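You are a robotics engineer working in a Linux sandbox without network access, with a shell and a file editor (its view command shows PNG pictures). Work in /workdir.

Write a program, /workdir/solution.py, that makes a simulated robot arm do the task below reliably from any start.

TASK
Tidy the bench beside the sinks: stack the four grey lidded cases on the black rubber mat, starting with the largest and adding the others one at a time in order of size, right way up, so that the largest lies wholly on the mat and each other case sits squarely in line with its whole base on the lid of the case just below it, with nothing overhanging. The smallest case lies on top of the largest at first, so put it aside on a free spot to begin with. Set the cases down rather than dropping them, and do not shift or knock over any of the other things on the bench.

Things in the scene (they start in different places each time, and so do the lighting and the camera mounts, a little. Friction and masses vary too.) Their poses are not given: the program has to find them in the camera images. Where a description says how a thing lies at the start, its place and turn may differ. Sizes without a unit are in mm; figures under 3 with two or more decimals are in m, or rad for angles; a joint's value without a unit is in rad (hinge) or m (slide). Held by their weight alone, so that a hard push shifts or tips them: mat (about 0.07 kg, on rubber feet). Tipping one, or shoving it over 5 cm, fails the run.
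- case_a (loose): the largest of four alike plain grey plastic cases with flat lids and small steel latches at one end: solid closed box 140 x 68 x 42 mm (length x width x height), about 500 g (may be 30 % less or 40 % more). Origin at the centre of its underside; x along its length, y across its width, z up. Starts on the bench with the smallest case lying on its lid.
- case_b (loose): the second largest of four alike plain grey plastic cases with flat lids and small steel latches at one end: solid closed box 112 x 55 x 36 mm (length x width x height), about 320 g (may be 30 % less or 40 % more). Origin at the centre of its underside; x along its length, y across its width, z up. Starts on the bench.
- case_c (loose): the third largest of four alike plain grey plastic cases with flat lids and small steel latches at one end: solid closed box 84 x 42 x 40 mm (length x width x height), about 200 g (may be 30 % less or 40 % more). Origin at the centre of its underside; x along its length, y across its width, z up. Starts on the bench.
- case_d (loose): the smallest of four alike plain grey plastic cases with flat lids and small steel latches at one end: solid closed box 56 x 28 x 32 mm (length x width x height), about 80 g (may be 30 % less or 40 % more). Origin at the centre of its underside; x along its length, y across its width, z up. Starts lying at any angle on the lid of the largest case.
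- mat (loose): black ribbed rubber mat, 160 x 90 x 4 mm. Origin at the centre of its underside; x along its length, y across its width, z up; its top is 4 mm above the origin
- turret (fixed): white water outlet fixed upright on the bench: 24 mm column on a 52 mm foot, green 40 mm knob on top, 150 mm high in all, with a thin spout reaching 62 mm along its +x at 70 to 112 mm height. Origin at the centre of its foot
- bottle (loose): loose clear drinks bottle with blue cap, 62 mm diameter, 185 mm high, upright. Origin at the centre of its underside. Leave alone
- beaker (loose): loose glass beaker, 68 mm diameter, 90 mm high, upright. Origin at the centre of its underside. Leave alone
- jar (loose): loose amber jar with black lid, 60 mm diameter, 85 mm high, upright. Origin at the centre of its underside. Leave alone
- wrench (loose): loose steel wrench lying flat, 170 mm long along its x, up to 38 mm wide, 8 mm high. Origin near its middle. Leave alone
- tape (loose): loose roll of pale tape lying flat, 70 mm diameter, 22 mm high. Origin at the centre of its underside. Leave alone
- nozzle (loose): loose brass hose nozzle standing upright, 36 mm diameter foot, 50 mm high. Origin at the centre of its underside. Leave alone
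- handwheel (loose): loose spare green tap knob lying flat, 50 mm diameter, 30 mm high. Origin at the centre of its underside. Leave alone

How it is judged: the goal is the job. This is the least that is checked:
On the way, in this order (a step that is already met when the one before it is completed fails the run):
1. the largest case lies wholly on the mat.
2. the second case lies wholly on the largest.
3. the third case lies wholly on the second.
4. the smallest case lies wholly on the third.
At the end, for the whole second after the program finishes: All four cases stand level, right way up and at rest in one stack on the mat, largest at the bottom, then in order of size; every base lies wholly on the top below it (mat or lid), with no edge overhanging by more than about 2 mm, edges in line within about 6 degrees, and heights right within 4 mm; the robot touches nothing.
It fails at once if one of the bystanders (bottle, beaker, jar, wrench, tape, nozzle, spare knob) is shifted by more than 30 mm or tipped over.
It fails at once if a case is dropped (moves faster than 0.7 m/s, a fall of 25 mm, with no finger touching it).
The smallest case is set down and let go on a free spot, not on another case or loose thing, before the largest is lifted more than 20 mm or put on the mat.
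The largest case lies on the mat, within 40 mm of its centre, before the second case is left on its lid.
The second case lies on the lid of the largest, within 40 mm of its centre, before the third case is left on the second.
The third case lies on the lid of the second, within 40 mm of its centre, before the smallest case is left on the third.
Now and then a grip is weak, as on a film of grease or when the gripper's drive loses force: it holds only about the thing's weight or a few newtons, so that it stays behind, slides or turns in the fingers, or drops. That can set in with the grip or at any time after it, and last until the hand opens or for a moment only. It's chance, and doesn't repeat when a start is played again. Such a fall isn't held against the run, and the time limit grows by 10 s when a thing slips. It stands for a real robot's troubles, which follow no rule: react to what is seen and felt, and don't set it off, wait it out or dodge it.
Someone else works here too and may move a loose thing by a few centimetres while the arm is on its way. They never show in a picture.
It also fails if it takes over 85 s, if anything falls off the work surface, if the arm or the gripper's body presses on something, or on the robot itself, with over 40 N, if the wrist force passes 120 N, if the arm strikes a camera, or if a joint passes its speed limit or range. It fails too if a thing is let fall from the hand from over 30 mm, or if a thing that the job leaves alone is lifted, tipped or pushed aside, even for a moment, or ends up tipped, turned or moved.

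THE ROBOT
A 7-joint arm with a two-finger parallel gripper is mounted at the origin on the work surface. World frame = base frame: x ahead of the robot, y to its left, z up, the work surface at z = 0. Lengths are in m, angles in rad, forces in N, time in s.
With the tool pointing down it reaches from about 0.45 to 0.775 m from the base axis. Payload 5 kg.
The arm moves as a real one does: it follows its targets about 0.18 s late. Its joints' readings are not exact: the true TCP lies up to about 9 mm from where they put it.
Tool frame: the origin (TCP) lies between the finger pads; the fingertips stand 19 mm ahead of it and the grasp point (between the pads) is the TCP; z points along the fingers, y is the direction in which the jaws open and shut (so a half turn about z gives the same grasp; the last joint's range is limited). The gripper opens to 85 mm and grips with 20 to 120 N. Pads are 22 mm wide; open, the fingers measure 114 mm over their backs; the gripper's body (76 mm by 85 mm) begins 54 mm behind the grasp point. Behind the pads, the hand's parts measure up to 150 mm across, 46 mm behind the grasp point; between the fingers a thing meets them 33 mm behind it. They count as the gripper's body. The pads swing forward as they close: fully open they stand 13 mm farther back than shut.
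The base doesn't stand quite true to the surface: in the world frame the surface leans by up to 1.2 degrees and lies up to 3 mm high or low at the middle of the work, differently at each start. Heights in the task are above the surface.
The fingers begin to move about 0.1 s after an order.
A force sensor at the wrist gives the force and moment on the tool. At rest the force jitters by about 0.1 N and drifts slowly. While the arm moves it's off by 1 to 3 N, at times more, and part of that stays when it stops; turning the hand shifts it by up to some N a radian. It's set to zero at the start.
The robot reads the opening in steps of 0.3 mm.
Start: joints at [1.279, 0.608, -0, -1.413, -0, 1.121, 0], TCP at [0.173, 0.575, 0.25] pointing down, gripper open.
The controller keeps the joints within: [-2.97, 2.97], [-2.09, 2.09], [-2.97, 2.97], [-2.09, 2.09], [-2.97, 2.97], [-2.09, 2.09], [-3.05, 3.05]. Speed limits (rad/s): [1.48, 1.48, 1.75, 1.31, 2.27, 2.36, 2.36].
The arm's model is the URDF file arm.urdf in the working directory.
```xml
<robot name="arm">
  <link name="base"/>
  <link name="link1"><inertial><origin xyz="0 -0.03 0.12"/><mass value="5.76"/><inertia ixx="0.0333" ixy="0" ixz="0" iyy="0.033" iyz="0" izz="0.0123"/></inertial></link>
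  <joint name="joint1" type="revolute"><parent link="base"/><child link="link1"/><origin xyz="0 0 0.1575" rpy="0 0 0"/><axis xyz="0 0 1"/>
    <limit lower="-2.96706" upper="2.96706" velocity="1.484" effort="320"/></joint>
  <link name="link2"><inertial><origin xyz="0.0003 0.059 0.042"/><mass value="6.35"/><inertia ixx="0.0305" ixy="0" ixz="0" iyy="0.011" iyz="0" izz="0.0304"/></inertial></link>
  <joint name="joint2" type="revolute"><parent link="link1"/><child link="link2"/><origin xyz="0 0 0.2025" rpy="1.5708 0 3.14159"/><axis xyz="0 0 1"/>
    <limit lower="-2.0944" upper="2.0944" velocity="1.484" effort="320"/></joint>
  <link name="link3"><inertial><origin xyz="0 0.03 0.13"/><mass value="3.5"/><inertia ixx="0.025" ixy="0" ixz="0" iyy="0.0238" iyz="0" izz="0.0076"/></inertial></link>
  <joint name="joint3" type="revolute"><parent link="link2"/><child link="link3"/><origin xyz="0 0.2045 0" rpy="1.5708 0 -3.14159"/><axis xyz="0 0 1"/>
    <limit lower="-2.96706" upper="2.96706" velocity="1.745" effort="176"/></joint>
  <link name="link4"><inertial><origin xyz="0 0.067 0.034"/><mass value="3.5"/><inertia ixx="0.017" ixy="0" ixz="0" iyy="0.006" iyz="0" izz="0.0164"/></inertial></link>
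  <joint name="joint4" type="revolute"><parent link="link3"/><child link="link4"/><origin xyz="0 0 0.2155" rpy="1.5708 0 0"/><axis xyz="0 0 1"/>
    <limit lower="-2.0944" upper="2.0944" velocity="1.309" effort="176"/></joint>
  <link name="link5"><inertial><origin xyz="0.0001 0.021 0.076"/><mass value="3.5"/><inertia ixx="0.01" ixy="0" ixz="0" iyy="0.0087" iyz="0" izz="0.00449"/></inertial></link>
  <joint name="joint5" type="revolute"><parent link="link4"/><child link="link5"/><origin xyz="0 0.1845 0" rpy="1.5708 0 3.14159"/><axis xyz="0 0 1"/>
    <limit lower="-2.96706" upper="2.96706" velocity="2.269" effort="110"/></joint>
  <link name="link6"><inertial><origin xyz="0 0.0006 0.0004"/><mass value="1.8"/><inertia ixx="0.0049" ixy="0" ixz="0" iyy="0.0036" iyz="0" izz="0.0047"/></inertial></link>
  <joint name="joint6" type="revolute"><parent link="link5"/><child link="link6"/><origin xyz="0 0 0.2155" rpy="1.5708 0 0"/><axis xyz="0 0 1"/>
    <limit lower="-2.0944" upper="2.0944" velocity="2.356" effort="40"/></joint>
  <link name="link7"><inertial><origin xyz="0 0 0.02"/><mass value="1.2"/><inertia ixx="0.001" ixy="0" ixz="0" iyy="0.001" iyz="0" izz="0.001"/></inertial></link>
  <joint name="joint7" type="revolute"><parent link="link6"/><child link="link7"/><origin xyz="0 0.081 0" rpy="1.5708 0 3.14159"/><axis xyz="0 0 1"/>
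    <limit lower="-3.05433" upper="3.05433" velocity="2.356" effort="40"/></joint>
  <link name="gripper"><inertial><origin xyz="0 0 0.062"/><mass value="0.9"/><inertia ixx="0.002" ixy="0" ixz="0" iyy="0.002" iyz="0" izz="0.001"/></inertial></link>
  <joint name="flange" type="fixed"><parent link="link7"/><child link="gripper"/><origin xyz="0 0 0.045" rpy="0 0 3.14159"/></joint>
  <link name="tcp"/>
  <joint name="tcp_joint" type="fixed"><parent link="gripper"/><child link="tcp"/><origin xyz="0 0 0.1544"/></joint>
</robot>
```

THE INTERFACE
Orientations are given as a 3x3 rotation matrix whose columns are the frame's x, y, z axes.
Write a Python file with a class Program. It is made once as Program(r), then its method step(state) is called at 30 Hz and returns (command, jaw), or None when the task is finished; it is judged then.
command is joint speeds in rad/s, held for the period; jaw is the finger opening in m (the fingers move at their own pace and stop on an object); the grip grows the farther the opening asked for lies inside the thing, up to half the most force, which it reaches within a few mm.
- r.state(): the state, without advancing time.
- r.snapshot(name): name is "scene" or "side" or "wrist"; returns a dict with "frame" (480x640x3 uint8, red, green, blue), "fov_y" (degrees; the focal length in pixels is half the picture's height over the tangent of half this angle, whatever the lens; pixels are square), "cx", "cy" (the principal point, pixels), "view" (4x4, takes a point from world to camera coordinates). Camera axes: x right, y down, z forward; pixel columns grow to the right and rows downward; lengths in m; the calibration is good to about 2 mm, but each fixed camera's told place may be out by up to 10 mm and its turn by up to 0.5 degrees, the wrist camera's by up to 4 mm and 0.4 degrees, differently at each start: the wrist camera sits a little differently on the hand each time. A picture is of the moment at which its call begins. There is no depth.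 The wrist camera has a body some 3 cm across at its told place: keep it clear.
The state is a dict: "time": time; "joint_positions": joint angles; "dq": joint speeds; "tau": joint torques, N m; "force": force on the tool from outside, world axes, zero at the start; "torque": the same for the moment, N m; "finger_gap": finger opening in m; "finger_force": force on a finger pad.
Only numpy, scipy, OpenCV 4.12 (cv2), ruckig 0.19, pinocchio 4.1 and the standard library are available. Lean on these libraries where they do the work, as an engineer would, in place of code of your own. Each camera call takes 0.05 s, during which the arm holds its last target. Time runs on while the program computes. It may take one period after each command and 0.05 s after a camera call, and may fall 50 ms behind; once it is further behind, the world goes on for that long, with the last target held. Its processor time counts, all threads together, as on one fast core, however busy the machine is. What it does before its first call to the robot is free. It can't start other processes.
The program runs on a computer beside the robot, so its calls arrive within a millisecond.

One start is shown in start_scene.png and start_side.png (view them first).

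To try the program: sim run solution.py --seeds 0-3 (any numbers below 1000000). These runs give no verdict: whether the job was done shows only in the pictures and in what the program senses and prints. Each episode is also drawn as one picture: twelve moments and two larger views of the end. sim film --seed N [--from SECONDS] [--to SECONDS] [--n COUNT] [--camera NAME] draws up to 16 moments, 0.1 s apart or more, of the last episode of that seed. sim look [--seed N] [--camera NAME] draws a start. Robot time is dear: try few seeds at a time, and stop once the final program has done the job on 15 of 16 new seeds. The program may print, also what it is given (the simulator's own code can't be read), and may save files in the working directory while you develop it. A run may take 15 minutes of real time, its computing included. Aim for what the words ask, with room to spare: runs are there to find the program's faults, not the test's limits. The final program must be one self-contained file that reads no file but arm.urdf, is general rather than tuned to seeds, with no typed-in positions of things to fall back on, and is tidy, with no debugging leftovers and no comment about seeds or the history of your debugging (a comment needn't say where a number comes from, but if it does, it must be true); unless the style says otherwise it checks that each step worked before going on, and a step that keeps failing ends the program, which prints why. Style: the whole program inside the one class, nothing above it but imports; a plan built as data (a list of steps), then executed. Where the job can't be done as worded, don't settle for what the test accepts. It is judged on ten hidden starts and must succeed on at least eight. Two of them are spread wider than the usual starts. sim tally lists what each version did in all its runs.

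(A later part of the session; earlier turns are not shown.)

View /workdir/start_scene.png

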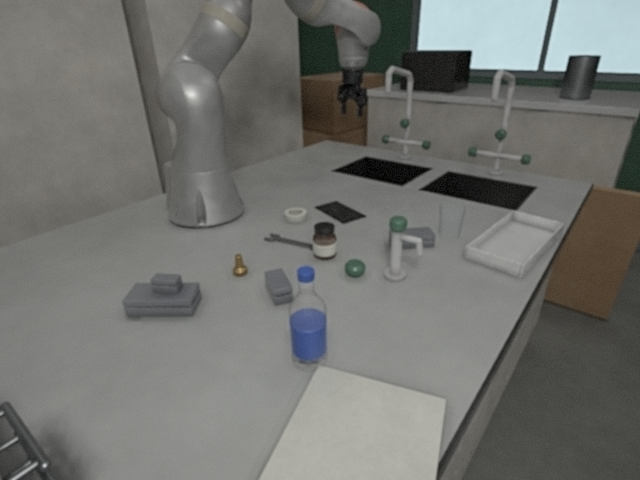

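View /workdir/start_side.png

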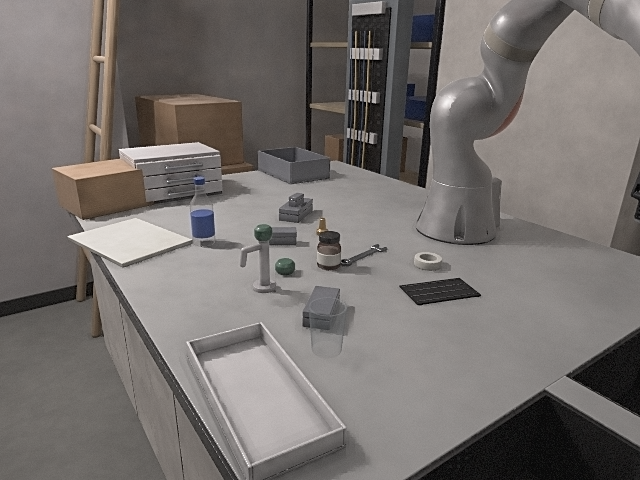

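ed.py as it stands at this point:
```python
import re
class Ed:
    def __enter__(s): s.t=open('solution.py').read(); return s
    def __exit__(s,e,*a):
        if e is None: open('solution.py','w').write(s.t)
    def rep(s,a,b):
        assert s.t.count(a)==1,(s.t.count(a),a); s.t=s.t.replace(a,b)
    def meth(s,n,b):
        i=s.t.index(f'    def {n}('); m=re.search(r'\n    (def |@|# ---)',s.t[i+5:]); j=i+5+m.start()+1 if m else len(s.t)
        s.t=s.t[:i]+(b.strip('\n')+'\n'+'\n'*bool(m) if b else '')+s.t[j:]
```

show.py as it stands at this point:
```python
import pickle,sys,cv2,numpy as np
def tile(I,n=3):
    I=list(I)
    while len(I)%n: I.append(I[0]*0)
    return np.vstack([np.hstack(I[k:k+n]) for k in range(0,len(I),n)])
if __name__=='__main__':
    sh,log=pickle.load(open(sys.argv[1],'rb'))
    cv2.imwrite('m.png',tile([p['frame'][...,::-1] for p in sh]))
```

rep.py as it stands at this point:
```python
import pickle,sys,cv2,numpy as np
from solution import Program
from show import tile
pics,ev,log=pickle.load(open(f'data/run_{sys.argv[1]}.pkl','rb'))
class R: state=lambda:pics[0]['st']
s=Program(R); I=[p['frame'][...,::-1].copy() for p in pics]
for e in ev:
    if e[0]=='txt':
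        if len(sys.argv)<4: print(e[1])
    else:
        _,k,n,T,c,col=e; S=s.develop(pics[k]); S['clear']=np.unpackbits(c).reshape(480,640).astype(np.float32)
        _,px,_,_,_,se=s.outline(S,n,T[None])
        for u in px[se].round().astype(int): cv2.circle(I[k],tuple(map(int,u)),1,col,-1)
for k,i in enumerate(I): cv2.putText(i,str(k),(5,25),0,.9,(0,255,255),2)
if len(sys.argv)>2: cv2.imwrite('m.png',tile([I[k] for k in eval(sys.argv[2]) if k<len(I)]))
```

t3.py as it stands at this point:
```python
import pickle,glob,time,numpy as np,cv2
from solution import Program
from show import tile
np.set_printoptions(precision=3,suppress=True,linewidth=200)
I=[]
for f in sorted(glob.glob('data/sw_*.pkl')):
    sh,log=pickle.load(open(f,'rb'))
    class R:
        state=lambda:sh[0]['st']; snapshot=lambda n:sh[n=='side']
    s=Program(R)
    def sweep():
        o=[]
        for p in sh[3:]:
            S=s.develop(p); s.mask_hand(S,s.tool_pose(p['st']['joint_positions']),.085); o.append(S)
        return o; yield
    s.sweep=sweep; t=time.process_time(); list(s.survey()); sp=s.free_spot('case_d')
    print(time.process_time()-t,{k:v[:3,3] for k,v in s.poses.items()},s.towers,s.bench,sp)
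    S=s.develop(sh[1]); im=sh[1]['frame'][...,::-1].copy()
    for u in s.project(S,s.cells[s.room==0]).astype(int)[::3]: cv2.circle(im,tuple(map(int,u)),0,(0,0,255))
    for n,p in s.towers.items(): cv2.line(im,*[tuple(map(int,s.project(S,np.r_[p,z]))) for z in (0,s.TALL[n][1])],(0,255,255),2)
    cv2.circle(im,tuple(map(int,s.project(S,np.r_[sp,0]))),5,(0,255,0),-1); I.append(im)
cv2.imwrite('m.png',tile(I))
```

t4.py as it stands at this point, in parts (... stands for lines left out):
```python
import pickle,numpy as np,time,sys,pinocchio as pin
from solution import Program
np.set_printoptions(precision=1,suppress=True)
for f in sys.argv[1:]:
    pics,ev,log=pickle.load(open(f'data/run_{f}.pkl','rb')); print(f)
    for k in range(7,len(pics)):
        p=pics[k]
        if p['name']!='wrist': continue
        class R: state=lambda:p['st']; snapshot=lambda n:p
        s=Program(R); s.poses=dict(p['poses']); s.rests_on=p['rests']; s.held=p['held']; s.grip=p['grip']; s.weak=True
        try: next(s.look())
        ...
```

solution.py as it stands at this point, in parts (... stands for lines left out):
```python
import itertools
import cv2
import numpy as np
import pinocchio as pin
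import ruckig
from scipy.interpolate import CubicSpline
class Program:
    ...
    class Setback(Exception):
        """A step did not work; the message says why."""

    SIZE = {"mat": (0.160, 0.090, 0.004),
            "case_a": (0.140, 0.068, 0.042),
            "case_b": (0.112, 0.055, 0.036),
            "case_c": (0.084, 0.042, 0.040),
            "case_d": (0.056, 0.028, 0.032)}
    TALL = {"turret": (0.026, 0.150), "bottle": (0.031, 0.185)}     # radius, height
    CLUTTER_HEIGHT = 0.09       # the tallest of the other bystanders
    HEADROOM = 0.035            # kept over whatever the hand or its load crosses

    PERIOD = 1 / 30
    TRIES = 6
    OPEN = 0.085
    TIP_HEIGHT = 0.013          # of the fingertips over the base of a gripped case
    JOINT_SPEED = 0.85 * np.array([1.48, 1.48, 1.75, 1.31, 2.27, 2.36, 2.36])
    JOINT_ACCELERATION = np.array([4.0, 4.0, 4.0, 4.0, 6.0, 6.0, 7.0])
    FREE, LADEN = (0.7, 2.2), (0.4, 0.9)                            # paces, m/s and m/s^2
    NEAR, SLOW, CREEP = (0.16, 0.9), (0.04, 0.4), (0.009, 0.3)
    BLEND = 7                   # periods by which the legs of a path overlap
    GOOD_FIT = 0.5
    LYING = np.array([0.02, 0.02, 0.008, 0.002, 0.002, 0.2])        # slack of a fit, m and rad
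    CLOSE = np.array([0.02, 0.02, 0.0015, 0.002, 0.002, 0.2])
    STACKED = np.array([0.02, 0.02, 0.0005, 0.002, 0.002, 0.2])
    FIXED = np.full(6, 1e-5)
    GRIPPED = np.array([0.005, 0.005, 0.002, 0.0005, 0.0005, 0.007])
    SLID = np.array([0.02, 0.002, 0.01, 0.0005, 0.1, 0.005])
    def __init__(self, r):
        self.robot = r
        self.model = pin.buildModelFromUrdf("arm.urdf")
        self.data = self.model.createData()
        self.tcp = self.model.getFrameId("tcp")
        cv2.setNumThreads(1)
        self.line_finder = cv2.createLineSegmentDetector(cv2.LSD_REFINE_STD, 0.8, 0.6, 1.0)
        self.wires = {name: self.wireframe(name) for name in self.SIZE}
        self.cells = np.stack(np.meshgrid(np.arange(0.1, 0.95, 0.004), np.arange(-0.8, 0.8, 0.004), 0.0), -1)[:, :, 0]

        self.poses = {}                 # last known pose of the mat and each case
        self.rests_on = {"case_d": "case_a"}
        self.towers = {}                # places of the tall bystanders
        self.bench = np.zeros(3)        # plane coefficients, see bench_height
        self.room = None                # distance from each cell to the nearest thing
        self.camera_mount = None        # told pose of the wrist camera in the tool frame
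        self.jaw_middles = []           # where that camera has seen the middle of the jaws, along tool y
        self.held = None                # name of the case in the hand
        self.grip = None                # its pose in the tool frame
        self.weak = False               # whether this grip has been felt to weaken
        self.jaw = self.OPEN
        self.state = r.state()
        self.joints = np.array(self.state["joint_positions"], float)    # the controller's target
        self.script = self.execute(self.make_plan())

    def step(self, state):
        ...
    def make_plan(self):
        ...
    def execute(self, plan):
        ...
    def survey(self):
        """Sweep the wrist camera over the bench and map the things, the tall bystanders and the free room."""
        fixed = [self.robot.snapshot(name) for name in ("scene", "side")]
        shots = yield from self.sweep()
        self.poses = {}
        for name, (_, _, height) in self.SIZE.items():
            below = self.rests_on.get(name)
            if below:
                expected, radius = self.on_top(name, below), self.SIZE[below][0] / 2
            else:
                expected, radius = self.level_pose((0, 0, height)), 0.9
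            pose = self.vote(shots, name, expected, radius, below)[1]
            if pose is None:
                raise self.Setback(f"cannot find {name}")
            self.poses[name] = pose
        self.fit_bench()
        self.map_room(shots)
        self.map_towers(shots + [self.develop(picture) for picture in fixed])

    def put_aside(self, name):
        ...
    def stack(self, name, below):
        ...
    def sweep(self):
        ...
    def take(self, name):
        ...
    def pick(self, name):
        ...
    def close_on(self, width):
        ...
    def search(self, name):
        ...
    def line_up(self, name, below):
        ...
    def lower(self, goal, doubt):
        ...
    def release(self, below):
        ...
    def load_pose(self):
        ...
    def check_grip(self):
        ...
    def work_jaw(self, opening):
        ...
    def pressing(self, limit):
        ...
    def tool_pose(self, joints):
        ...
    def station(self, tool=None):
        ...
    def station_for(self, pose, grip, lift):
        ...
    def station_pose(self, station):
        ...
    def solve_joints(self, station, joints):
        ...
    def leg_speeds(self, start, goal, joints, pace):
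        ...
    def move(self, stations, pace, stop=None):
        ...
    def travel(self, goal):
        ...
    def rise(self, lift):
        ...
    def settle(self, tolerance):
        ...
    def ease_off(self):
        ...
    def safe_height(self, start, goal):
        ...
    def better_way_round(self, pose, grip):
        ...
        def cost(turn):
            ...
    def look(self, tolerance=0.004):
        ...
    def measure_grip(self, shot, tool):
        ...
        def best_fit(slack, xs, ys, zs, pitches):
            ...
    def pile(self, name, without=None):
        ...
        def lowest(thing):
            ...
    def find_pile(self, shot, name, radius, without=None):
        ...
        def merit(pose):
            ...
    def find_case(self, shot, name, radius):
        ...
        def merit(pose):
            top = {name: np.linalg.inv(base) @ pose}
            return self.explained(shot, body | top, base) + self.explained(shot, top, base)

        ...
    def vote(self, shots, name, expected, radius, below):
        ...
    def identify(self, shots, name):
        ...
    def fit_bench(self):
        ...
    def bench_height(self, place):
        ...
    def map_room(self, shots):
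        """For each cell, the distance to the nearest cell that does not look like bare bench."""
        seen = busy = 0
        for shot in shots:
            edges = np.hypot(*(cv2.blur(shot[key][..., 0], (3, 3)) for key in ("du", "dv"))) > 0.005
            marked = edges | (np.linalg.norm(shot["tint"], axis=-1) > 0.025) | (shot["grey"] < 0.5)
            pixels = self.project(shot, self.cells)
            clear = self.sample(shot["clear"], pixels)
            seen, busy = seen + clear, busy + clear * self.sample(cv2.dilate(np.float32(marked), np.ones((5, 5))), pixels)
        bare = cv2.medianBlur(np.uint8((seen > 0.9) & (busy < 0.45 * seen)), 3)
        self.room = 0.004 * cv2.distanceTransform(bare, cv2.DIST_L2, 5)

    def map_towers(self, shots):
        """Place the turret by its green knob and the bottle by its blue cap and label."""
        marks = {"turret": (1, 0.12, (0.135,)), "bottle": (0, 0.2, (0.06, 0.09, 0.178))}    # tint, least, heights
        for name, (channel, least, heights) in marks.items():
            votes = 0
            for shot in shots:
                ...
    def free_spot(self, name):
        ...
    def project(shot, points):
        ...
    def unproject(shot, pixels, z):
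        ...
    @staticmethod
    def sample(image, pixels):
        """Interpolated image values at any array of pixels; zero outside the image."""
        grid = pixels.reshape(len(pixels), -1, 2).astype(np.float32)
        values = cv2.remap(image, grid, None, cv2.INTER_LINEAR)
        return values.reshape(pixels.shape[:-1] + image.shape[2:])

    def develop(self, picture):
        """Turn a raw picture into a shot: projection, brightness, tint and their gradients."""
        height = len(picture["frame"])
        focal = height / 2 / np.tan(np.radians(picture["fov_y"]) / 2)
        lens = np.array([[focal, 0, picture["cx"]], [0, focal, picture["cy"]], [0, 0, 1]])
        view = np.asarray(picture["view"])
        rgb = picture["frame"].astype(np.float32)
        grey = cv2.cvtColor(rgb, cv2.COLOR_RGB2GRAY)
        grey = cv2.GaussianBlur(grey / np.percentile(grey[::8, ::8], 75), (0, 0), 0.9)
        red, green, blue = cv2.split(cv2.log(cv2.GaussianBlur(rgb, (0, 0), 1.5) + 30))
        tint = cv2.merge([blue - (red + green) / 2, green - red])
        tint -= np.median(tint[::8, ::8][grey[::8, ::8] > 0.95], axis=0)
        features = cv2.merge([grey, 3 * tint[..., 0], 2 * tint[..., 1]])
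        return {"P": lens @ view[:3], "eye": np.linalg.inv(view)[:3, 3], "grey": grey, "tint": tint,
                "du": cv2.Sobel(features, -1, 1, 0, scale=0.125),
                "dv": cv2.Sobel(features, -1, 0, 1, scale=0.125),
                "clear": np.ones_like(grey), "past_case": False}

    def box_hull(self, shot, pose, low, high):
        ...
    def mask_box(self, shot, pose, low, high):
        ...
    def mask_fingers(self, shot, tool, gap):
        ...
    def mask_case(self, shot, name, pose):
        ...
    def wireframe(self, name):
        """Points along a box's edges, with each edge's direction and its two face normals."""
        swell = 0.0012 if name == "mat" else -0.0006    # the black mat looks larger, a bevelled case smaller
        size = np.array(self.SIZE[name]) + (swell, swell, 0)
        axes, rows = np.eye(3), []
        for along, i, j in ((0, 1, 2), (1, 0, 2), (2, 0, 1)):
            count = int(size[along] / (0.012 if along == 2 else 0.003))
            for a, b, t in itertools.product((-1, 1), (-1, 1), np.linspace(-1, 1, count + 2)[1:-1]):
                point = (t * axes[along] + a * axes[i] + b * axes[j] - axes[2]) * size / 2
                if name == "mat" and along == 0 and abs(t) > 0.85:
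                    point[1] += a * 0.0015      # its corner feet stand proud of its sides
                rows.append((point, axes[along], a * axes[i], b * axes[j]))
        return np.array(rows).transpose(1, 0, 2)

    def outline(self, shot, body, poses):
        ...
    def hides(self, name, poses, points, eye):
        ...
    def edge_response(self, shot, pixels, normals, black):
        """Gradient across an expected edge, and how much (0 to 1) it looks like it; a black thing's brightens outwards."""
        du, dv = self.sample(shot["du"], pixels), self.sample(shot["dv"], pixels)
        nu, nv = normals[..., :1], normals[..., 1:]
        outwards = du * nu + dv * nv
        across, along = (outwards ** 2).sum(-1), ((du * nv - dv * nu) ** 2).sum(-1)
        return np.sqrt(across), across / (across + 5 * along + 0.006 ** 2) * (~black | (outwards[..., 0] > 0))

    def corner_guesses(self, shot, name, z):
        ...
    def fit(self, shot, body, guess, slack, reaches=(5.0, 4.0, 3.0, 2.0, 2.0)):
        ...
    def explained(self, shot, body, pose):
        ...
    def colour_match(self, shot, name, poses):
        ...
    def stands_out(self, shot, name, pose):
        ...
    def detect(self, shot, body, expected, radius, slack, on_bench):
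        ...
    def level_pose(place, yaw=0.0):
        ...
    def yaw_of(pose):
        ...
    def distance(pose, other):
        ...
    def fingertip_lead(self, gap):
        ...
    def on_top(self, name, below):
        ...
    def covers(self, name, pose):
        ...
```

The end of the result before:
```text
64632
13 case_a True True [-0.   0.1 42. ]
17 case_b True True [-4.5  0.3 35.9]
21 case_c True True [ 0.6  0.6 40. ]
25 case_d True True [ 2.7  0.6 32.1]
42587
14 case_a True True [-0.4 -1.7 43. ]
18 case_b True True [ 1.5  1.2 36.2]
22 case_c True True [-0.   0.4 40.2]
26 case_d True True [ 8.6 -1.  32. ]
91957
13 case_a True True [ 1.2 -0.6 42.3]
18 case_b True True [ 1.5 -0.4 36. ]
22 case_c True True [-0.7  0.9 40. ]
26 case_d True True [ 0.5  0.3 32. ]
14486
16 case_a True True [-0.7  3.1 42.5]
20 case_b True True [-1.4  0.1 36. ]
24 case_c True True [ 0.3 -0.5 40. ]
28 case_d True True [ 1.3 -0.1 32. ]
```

```bash
cd /workdir; python3 - <<'E'
from ed import Ed
with Ed() as e:
    e.rep('''            return self.explained(shot, body | top, base) + self.explained(shot, top, base)
''','''            trust = 1.25 if self.distance(pose, self.poses[name]) < 0.0025 else 1.0
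            return self.explained(shot, body | top, base) + trust * self.explained(shot, top, base)
''')
E
python3 t4.py 64632 42587 | grep -v grip
cat > fin.py <<'E'
import pickle,sys,cv2,numpy as np
from solution import Program
from show import tile
I=[]
for f in sys.argv[1:]:
    pics,ev,log=pickle.load(open(f'data/run_{f}.pkl','rb'))
    class R: state=lambda:pics[0]['st']
    s=Program(R); row=[]
    for p in pics[-2:]:
        S=s.develop(p); c=p['poses']['mat'][:3,3]+[0,0,.07]; u=s.project(S,c); w=int(.23*440/np.linalg.norm(c-S['eye']))
        row.append(cv2.resize(cv2.getRectSubPix(p['frame'],(w,w),tuple(map(float,u))),(240,240),interpolation=cv2.INTER_CUBIC))
    a,b=(cv2.cvtColor(p['frame'],cv2.COLOR_RGB2GRAY)[150:390,100:580].astype(float) for p in (pics[1],pics[-1])); b*=np.median(a)/np.median(b)
    row.append(np.clip(np.dstack([a,b,b]),0,255).astype(np.uint8))
    im=np.hstack(row)[...,::-1].copy(); cv2.putText(im,f,(5,20),0,.6,(0,255,255),2); I.append(im)
cv2.imwrite('m.png',tile(I,2))
E
cat > go.sh <<'E'
cat solution.py devtail.py $2 > dev.py; sim run dev.py --seeds $1 | grep -v drawn | sed 's/peaks (.*limit)://' | tee out.txt; python3 fin.py $(grep '^ *id ' out.txt | awk '{print $2}' | uniq)
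E
sh go.sh 0-4
```

View /workdir/m.png

```text
64632
13 case_a True True [-0.   0.1 42. ]
17 case_b True True [-4.5  0.3 35.9]
21 case_c True True [ 0.6  0.6 40. ]
25 case_d True True [ 2.7  0.6 32.1]
42587
14 case_a True True [-0.4 -1.7 43. ]
18 case_b True True [ 1.5  1.2 36.2]
22 case_c True True [-0.   0.4 40.2]
26 case_d True True [ 8.6 -1.  32. ]
seed 0: stopped at 24.38 s: the force at the wrist passed 120 N (24.38 s, 1.98 s of it while the program computed)
   {'wrist_N': 120.71, 'joint_speed': 0.83}
seed 1: ran (56.07 s, 2.9 s of it while the program computed)
   {'wrist_N': 18.12, 'joint_speed': 0.85}
  printed:
      24.2 case_a [ 0.6 -0.7 42.3] 0.4
      31.5 case_b [-0.1  1.4 36. ] 0.1
      43.1 case_c [-0.5  0.7 40. ] 0.7
      54.4 case_d [ 0.  -0.8 32. ] -0.0
    All four cases are stacked on the mat.
    id 44676
seed 2: ran (70.26 s, 3.91 s of it while the program computed)
   {'wrist_N': 23.22, 'joint_speed': 0.85}; upsets: ['mat was moved 19 mm at 12.7 s']
  printed:
      25.1 case_a [-0.7  0.3 42.4] -0.1
    35.8 s, stack case_b case_a: it does not sit squarely (margin 1.7 mm)
      42.5 case_b [-0.2  0.5 36.1] -0.2
    46.9 s, stack case_c case_b: the grip has gone weak
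      59.9 case_c [-4.6 -0.7 40. ] -0.6
      68.5 case_d [ 0.7  0.9 32. ] -0.7
    All four cases are stacked on the mat.
    id 67510
seed 3: stopped at 22.86 s: the arm or the gripper's body pressed on something with over 40 N (gripper body on beaker_c3) (22.86 s, 2.2 s of it while the program computed)
   {'wrist_N': 44.82, 'joint_speed': 0.72}; upsets: ['mat was moved 25 mm at 11.5 s']
seed 4: ran (67.55 s, 3.38 s of it while the program computed)
   {'wrist_N': 39.9, 'joint_speed': 0.81}
  printed:
      23.9 case_a [-0.8 -1.1 42.1] 0.4
    32.8 s, stack case_b case_a: it does not sit squarely (margin 1.5 mm)
    39.4 s, stack case_b case_a: it does not sit squarely (margin 1.7 mm)
    46.3 s, stack case_b case_a: it does not sit squarely (margin 0.7 mm)
    52.7 s, stack case_b case_a: it does not sit squarely (margin 1.5 mm)
    59.5 s, stack case_b case_a: it does not sit squarely (margin 0.4 mm)
    66.0 s, stack case_b case_a: it does not sit squarely (margin 1.5 mm)
    Giving up: 'stack case_b case_a' failed 6 times.
    id 57757
5 run
```

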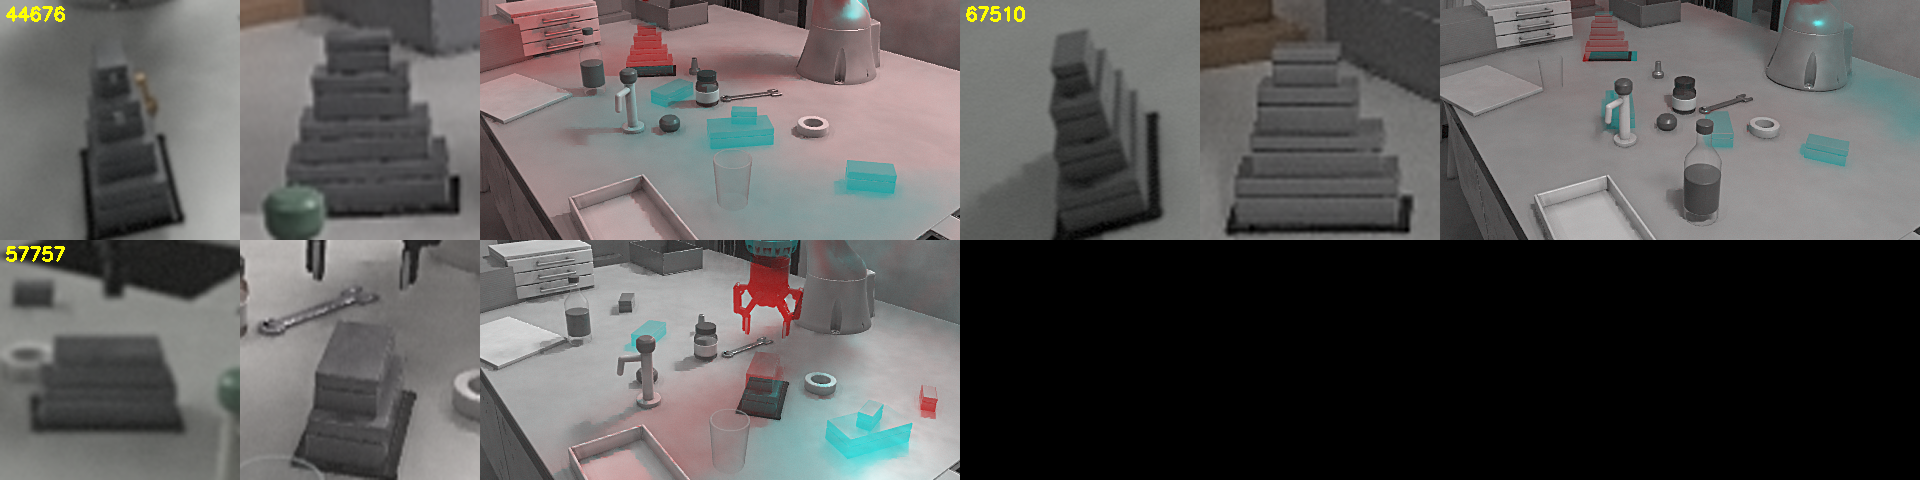

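```bash
cd /workdir; sim film --seed 0 --from 22 --to 24.4 --n 8 --camera wrist; sim film --seed 3 --from 20.5 --to 22.9 --n 6 --camera wrist; ls -t pics | head -8; python3 rep.py 57757 "range(13,22)" | cut -c1-150 | sed -n 8,45p; python3 -c "
import cv2,glob,os,numpy as np
I=[cv2.imread(sorted(glob.glob(f'pics/film_2[2-9]_{k}.png'))[0])[675:] for k in (0,3)]
cv2.imwrite('m2.png',np.vstack(I))"
```

View /workdir/m.png

View /workdir/m2.png

```text
picture: /workdir/pics/part_0_0.png
picture: /workdir/pics/part_1_3.png
part_1_3.png
part_0_0.png
film_26_4.png
film_26_3.png
film_26_2.png
film_26_1.png
film_26_0.png
film_21_9.png
20.6 #11    grip 0.75 [  0.2   0.8 -19.6] [-0.  0. -0.] gap 67.4 F 68
20.6 #11 pile mat 0.89 [500.8 219.3   1.7] d [ 1.  -1.3  0.7] -0.0
22.0 #12    grip 0.77 [  0.2   0.7 -19.6] [-0.  0. -0.] gap 67.4 F 68
22.0 #12 pile mat 0.75 [499.1 217.6   1.6] d [-2.4 -0.3 -0.1] 0.1
22.9 #12 release case_a [498.9 217.5  47.9] z err 4.3 Fz 6
23.9 #13 pile case_a 0.73 [498.6 218.2  45.7] d [0.2 0.7 0.1] -0.1
23.9 #13 top  case_a 0.69 [499.  217.2  45.7] d [-0.2 -0.3  0.2] 0.3
23.9 #13 pile mat 0.87 [498.9 218.5   3.6] d [ 0.2  0.  -0. ] -0.0
25.7 #14 pile case_b 0.91 [ 534.6 -204.4   34.5] d [-3.3 -0.6  0.6] -0.3
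29.7 #15    grip 0.56 [  1.3   0.6 -12.4] [ 0. -0.  0.] gap 54.3 F 63
29.7 #15 pile case_a 0.60 [499.4 217.3  45.7] d [ 0.5 -0.1  0. ] 0.0
30.7 #16    grip 0.59 [  1.6   1.1 -14. ] [0.  0.  0.2] gap 54.3 F 64
30.7 #16 pile case_a 0.63 [501.6 213.4  45.7] d [-0.7 -4.4  0. ] -0.3
31.9 #16 release case_b [501.5 213.4  84.8] z err 3.0 Fz 13
32.8 #17 pile case_b 0.66 [499.2 216.9  83.1] d [ 0.3  4.2 -0.2] 0.3
32.8 #17 top  case_b 0.65 [501.7 213.5  83. ] d [ 0.2 -0.  -0.2] 0.1
32.8 #17 pile case_a 0.75 [501.8 219.7  47.1] d [3.7 0.6 0. ] 0.0
33.4 #18 pile case_b 0.73 [501.6 213.5  82.9] d [-0.1  0.1 -0.1] 0.1
33.4 #18 top  case_b 0.67 [501.3 213.4  82.9] d [-0.3  0.2 -0.1] 0.1
36.0 #19    grip 0.55 [-0.2  0.8 -9.4] [ 0. -0. -0.] gap 54.3 F 63
36.0 #19 pile case_a 0.60 [502.  219.1  47. ] d [-0.1 -0.7 -0. ] 0.1
37.1 #20    grip 0.58 [  0.2   1.3 -11.3] [ 0. -0. -0.] gap 54.3 F 63
37.1 #20 pile case_a 0.62 [501.3 213.5  47. ] d [-3.9 -4.   0. ] -0.4
38.4 #20 release case_b [501.3 213.5  84.9] z err 1.9 Fz 23
39.4 #21 pile case_b 0.66 [499.2 216.9  83.8] d [ 0.5  4.  -0.2] 0.1
39.4 #21 top  case_b 0.64 [502.4 214.3  83.8] d [ 1.4  0.  -0.2] 0.1
39.4 #21 pile case_a 0.73 [501.6 219.7  47.8] d [3.5 0.8 0. ] 0.1
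39.9 #22 pile case_b 0.71 [502.2 214.2  83.8] d [-0.2  0.1  0.1] -0.0
39.9 #22 top  case_b 0.66 [502.  214.1  83.8] d [-0.4  0.   0.1] 0.1
42.6 #23    grip 0.64 [-0.   0.8 -8.7] [ 0.   0.  -0.1] gap 54.3 F 63
42.6 #23 pile case_a 0.61 [502.4 218.7  47.9] d [ 0.3 -1.4 -0. ] 1.0
43.6 #24    grip 0.66 [-0.3  0.2 -7. ] [ 0.   0.  -0.2] gap 54.3 F 63
43.6 #24 pile case_a 0.63 [501.5 213.6  47.9] d [-3.9 -3.4 -0. ] -1.0
45.4 #24 release case_b [501.4 213.5  81.6] z err -2.2 Fz 24
46.3 #25 pile case_b 0.61 [499.1 216.9  82.7] d [ 0.2  4.1 -0.1] 0.1
46.3 #25 top  case_b 0.65 [502.  212.6  82.7] d [-0.1 -1.1 -0.1] -0.1
46.3 #25 pile case_a 0.71 [498.9 217.5  46.7] d [ 0.1  0.5 -0. ] -0.1
46.8 #26 pile case_b 0.73 [501.8 212.5  82.6] d [-0.2  0.  -0. ] -0.1
```

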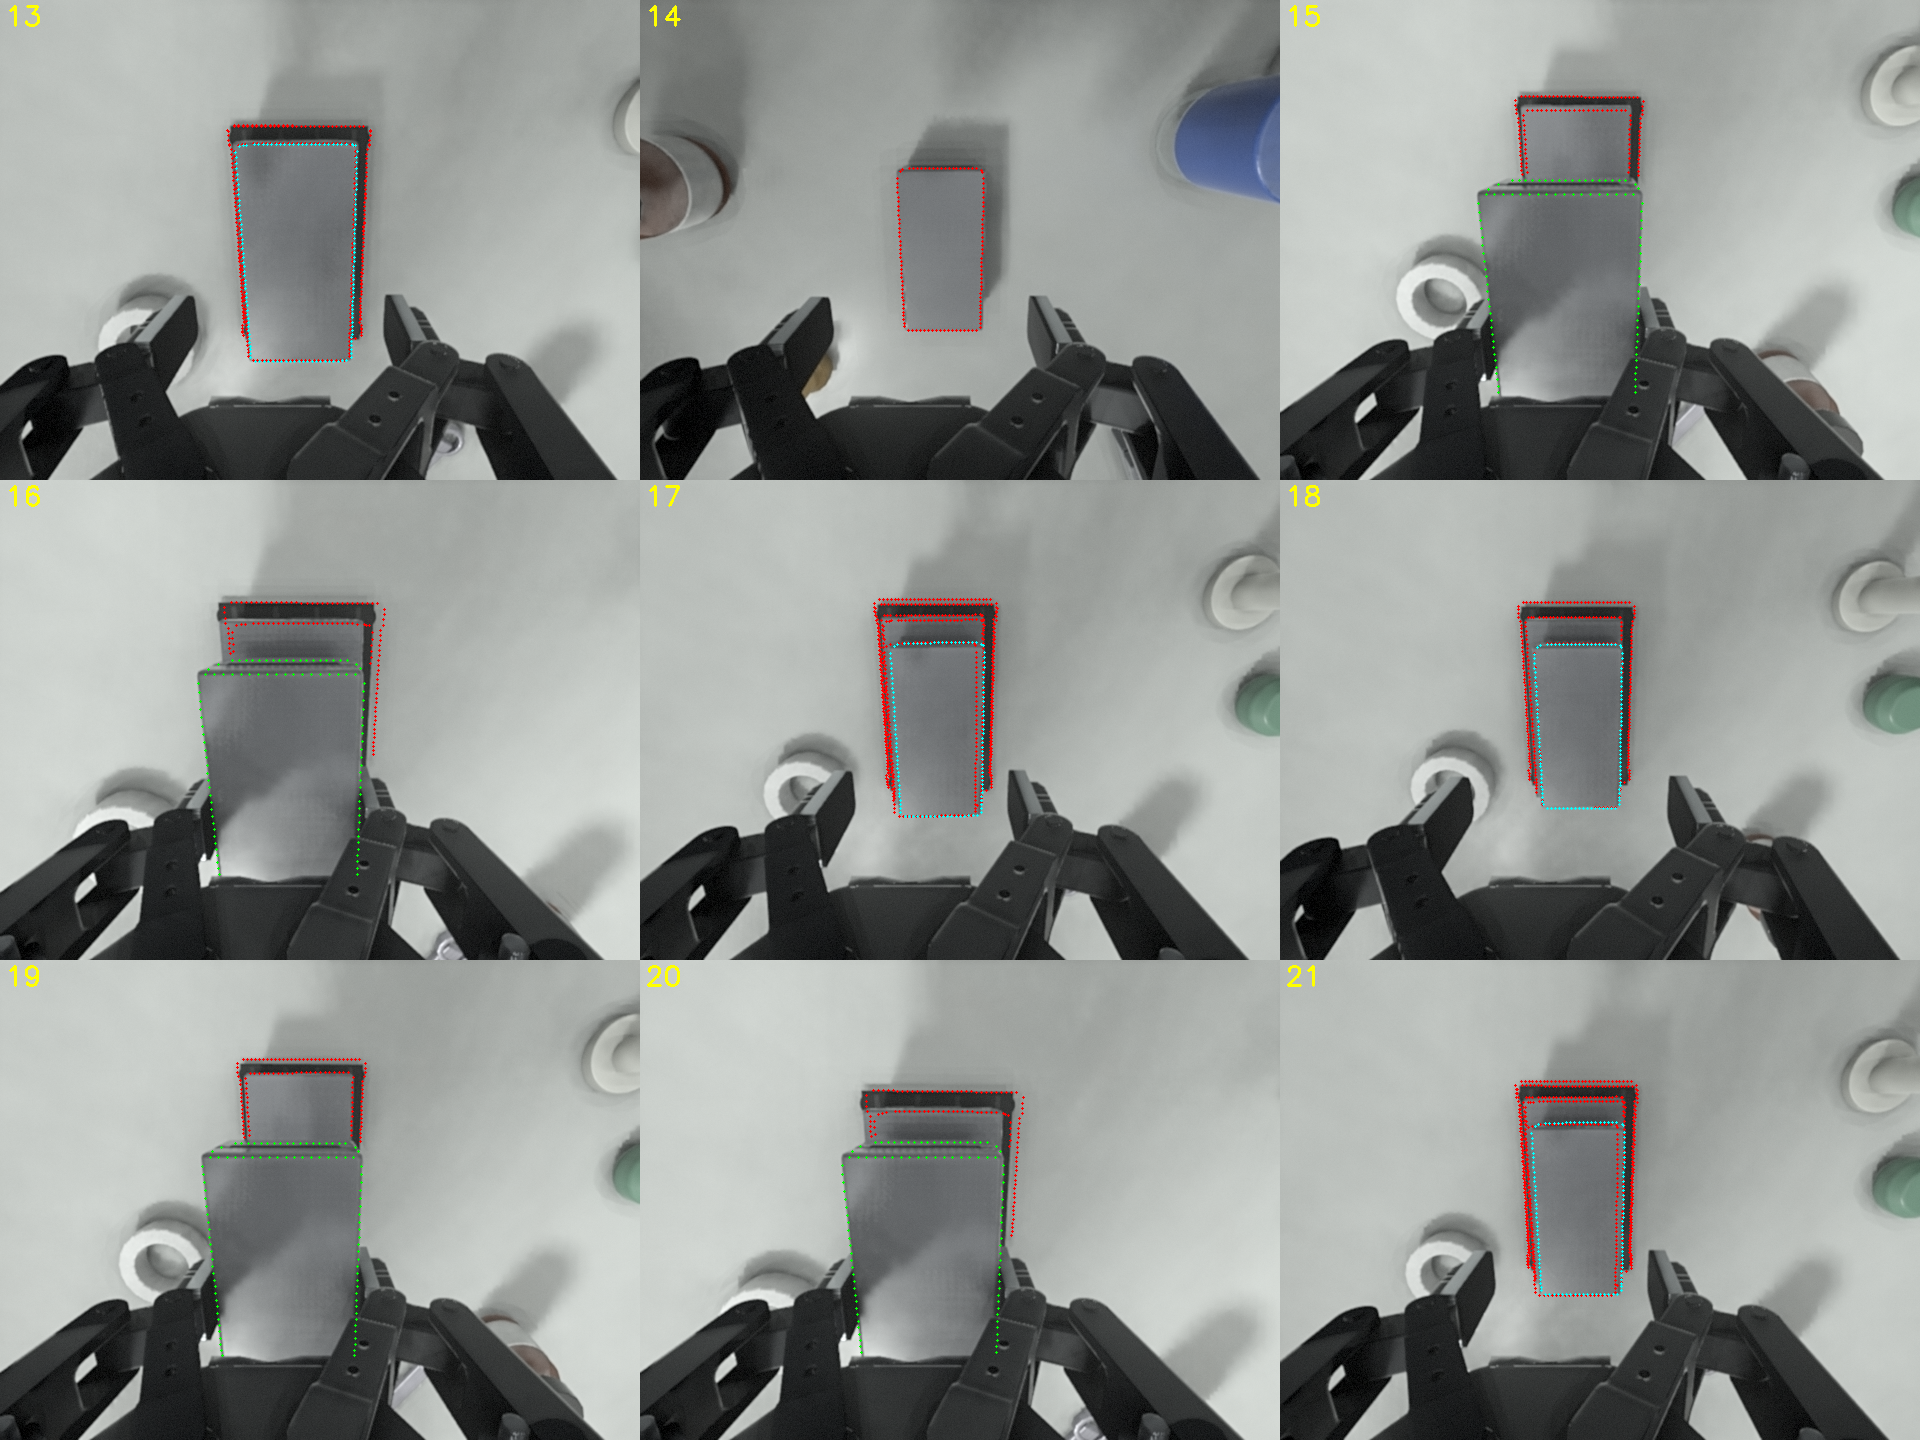

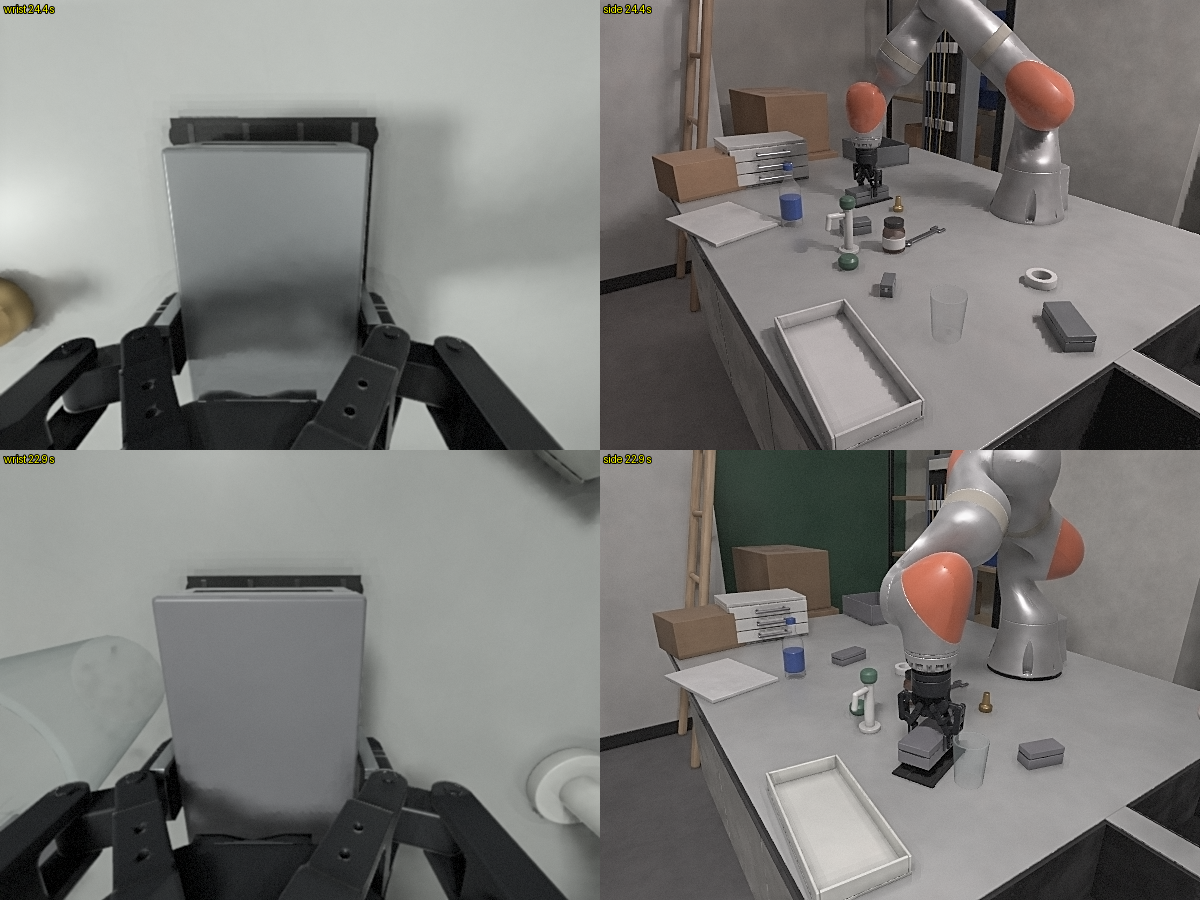

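```bash
cd /workdir; python3 - <<'E'
from ed import Ed
with Ed() as e:
    e.meth('map_towers','''
    def map_posts(self, shots, distant_shots):
        """Stand a cylinder in for each bystander that is tall enough to be in the hand's way."""
        turret = self.find_colour(shots + distant_shots, 1, 0.12, [0.135])
        bottle = self.find_colour(shots + distant_shots, 0, 0.2, [0.06, 0.09, 0.178])
        spout = self.find_spout(shots, turret)
        self.posts = [(turret, 0.020, 0.150), (bottle, 0.031, 0.185)]
        self.posts += [(turret + reach * spout, 0.010, 0.112) for reach in (0.035, 0.055)]
        for rings in self.RINGS.values():
            self.posts.append((self.find_rings(shots, rings), *np.max(rings, axis=0)))

    def find_colour(self, shots, channel, least, heights):
        """The place that is blue (tint channel 0) or green (1) at these heights in most shots."""
        votes = 0
        for shot in shots:
            tint = shot["tint"]
            mask = cv2.blur(np.float32(tint[..., channel] > np.maximum(least, tint[..., 1 - channel])), (15, 15))
            votes += sum(self.plan_view(shot, mask, z) for z in heights)
        return self.cells.reshape(-1, 2)[cv2.blur(votes, (9, 9)).argmax()]

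    def find_rings(self, shots, rings):
        """The place, clear of the known posts, where the shots show circles of these radii and heights."""
        offsets = self.CELL * (np.arange(-16, 17) + 1j * np.arange(-16, 17)[:, None])
        votes = 0
        for radius, z in rings:
            field = 0       # edge directions as doubled angles, so that light and dark edges count alike
            for shot in shots:
                grey = self.plan_view(shot, shot["grey"], z)
                slope = cv2.Sobel(grey, -1, 1, 0) + 1j * cv2.Sobel(grey, -1, 0, 1)
                field += cv2.erode(self.plan_view(shot, shot["clear"], z), None) * slope ** 2 / (abs(slope) ** 2 + 0.003)
            ring = np.exp(-((abs(offsets) - radius) / 0.003) ** 2 + 2j * np.angle(offsets))
            votes += cv2.filter2D(field.real, -1, ring.real) + cv2.filter2D(field.imag, -1, ring.imag)
        for place, _, _ in self.posts:
            votes[np.linalg.norm(self.cells - place, axis=-1) < 0.07] = 0
        return self.cells.reshape(-1, 2)[votes.argmax()]

    def find_spout(self, shots, turret):
        """The direction from the turret in which all the shots show something at the spout's height."""
        angles = np.radians(np.arange(0, 360, 6))
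        directions = np.c_[np.cos(angles), np.sin(angles)]
        points = np.insert(turret + np.linspace(0.03, 0.058, 8)[:, None] * directions[:, None], 2, 0.106, axis=-1)
        bare = 0
        for shot in shots:
            edges = np.minimum(np.hypot(shot["du"][..., 0], shot["dv"][..., 0]) / 0.01, 1)
            bare += self.sample((1 - cv2.blur(edges, (11, 11))) * shot["clear"], self.project(shot, points)).sum(1)
        return directions[bare.argmin()]
''')
    e.rep('''    def develop(''','''    def plan_view(self, shot, image, z):
        """An image of a shot laid out over the cells, for things at height z above the bench."""
        (x, y), step = self.cells[0, 0], self.CELL
        flat = np.array([[step, 0, x], [0, step, y], [0, 0, 1]])
        to_world = np.insert(flat, 2, self.bench @ flat + (0, 0, z), axis=0)
        return cv2.warpPerspective(image, shot["P"] @ to_world, self.cells.shape[1::-1],
                                   flags=cv2.INTER_LINEAR | cv2.WARP_INVERSE_MAP)

    def develop(''')
    e.rep("np.stack(np.meshgrid(np.arange(0.1, 0.95, 0.004), np.arange(-0.8, 0.8, 0.004), 0.0), -1)[:, :, 0]","np.dstack(np.meshgrid(np.arange(0.1, 0.92, self.CELL), np.arange(-0.75, 0.75, self.CELL)))")
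    e.rep('''            pixels = self.project(shot, self.cells)
            clear = self.sample(shot["clear"], pixels)
            seen, busy = seen + clear, busy + clear * self.sample(cv2.dilate(np.float32(marked), np.ones((5, 5))), pixels)
''','''            clear = self.plan_view(shot, shot["clear"], 0)
            seen += clear
            busy += clear * self.plan_view(shot, cv2.dilate(np.float32(marked), np.ones((5, 5))), 0)
''')
    e.rep('0.004 * cv2.dist','self.CELL * cv2.dist')
    e.rep('''    TALL = {"turret": (0.026, 0.150), "bottle": (0.031, 0.185)}     # radius, height
    CLUTTER_HEIGHT = 0.09       # the tallest of the other bystanders
''','''    RINGS = {"jar": [(0.027, 0.085), (0.030, 0.0)],                 # (radius, height) of top and foot
             "beaker": [(0.034, 0.090), (0.028, 0.0)]}
    CELL = 0.003                # grid step of the maps of the bench
    CLUTTER_HEIGHT = 0.09       # the tallest bystander but for the turret and the bottle
''')
    e.rep("self.towers = {}                # places of the tall bystanders","self.posts = []                 # (place, radius, height) of the tall bystanders")
    e.rep("self.map_towers(shots + [self.develop(picture) for picture in fixed])","self.map_posts(shots, [self.develop(picture) for picture in fixed])")
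    e.rep('''        swell = 0.0012 if name == "mat" else -0.0006    # the black mat looks larger, a bevelled case smaller
        size = np.array(self.SIZE[name]) + (swell, swell, 0)
''','''        size = np.array(self.SIZE[name]) - (name != "mat") * np.array([0.0004, 0.0004, 0])     # lids are bevelled
''')
    e.rep('''        return np.sqrt(across), across / (across + 5 * along + 0.006 ** 2) * (~black | (outwards[..., 0] > 0))
''','''        likeness = across / (across + 5 * along + np.where(black, 0.04, 0.006) ** 2)
        return np.sqrt(across), likeness * (~black | (outwards[..., 0] > 0))
''')
    e.rep("; a black thing's brightens outwards.",'''.

        The edge of a black thing must be strong and brighten outwards.
        ''')
E
cat > t3.py <<'E'
import pickle,glob,time,numpy as np,cv2,sys
from solution import Program
from show import tile
np.set_printoptions(precision=3,suppress=True,linewidth=200)
I=[]
for f in sys.argv[1:]:
    sh=pickle.load(open(f,'rb'))[0]; W=sh[3:] if 'sw_' in f else sh[2:7]
    class R:
        state=lambda:sh[0]['st']; snapshot=lambda n:sh[n=='side']
    s=Program(R); o=[]
    def sweep():
        for p in W:
            S=s.develop(p); T=s.tool_pose(p['st']['joint_positions']); s.mask_box(S,T,(-0.02, -0.09, -0.08), (0.019, 0.09, -0.061)); s.mask_fingers(S,T,.085); o.append(S)
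        return o; yield
    s.sweep=sweep; t=time.process_time(); list(s.survey())
    print(f,round(time.process_time()-t,2),[p[0] for p in s.posts])
    for j in (0,4,5):
        c=np.r_[s.posts[j][0],.07]; k=np.argmin([np.linalg.norm(s.project(S,c)-[320,170]) for S in o]); im=W[k]['frame'][...,::-1].copy()
        for p,r,h in s.posts:
            for a in np.arange(0,6.28,.25): cv2.circle(im,tuple(map(int,s.project(o[k],np.r_[p+r*np.array([np.cos(a),np.sin(a)]),h]).round())),0,(0,0,255))
        I.append(cv2.resize(cv2.getRectSubPix(im,(140,140),tuple(map(float,np.clip(s.project(o[k],c),0,[639,479])))),(210,210)))
cv2.imwrite('m.png',tile(I,9))
E
python3 t3.py data/*.pkl
```

View /workdir/m.png

```text
data/run_14486.pkl 1.77 [array([0.613, 0.045]), array([ 0.679, -0.315]), array([0.647, 0.038]), array([0.667, 0.034]), array([0.472, 0.03 ]), array([ 0.505, -0.039])]
data/run_22958.pkl 2.04 [array([0.706, 0.102]), array([0.706, 0.342]), array([0.738, 0.116]), array([0.756, 0.124]), array([0.517, 0.105]), array([0.544, 0.036])]
data/run_42587.pkl 2.03 [array([0.661, 0.075]), array([0.712, 0.282]), array([0.65 , 0.108]), array([0.644, 0.127]), array([0.514, 0.024]), array([ 0.649, -0.012])]
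data/run_44676.pkl 1.79 [array([ 0.685, -0.036]), array([ 0.658, -0.306]), array([ 0.717, -0.022]), array([ 0.735, -0.014]), array([0.616, 0.012]), array([0.676, 0.33 ])]
data/run_57757.pkl 1.77 [array([0.706, 0.084]), array([ 0.682, -0.3  ]), array([0.739, 0.073]), array([0.758, 0.067]), array([ 0.553, -0.009]), array([0.667, 0.006])]
data/run_64632.pkl 1.91 [array([0.619, 0.045]), array([ 0.658, -0.324]), array([0.652, 0.056]), array([0.671, 0.062]), array([ 0.475, -0.027]), array([0.694, 0.294])]
data/run_67510.pkl 2.08 [array([0.664, 0.045]), array([0.676, 0.339]), array([0.697, 0.056]), array([0.716, 0.062]), array([0.55, 0.03]), array([ 0.466, -0.006])]
data/run_91957.pkl 1.94 [array([0.703, 0.003]), array([ 0.67, -0.3 ]), array([0.729, 0.026]), array([0.744, 0.04 ]), array([ 0.622, -0.024]), array([0.502, 0.006])]
data/sw_14486.pkl 1.81 [array([0.61 , 0.045]), array([ 0.685, -0.318]), array([0.645, 0.041]), array([0.665, 0.039]), array([ 0.673, -0.042]), array([ 0.343, -0.195])]
data/sw_320179.pkl 1.66 [array([0.712, 0.084]), array([ 0.688, -0.303]), array([0.742, 0.067]), array([0.76 , 0.057]), array([0.667, 0.   ]), array([ 0.556, -0.009])]
data/sw_35767.pkl 1.97 [array([0.712, 0.057]), array([ 0.688, -0.333]), array([0.746, 0.05 ]), array([0.766, 0.046]), array([ 0.592, -0.036]), array([ 0.691, -0.039])]
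data/sw_42587.pkl 1.95 [array([0.658, 0.075]), array([0.712, 0.276]), array([0.692, 0.082]), array([0.712, 0.086]), array([ 0.655, -0.018]), array([ 0.658, -0.372])]
data/sw_64632.pkl 1.87 [array([0.616, 0.042]), array([ 0.667, -0.327]), array([0.649, 0.053]), array([0.668, 0.059]), array([0.694, 0.294]), array([0.778, 0.084])]
data/sw_91957.pkl 1.88 [array([0.706, 0.   ]), array([ 0.679, -0.306]), array([0.727, 0.028]), array([0.738, 0.044]), array([ 0.625, -0.015]), array([0.682, 0.312])]
```

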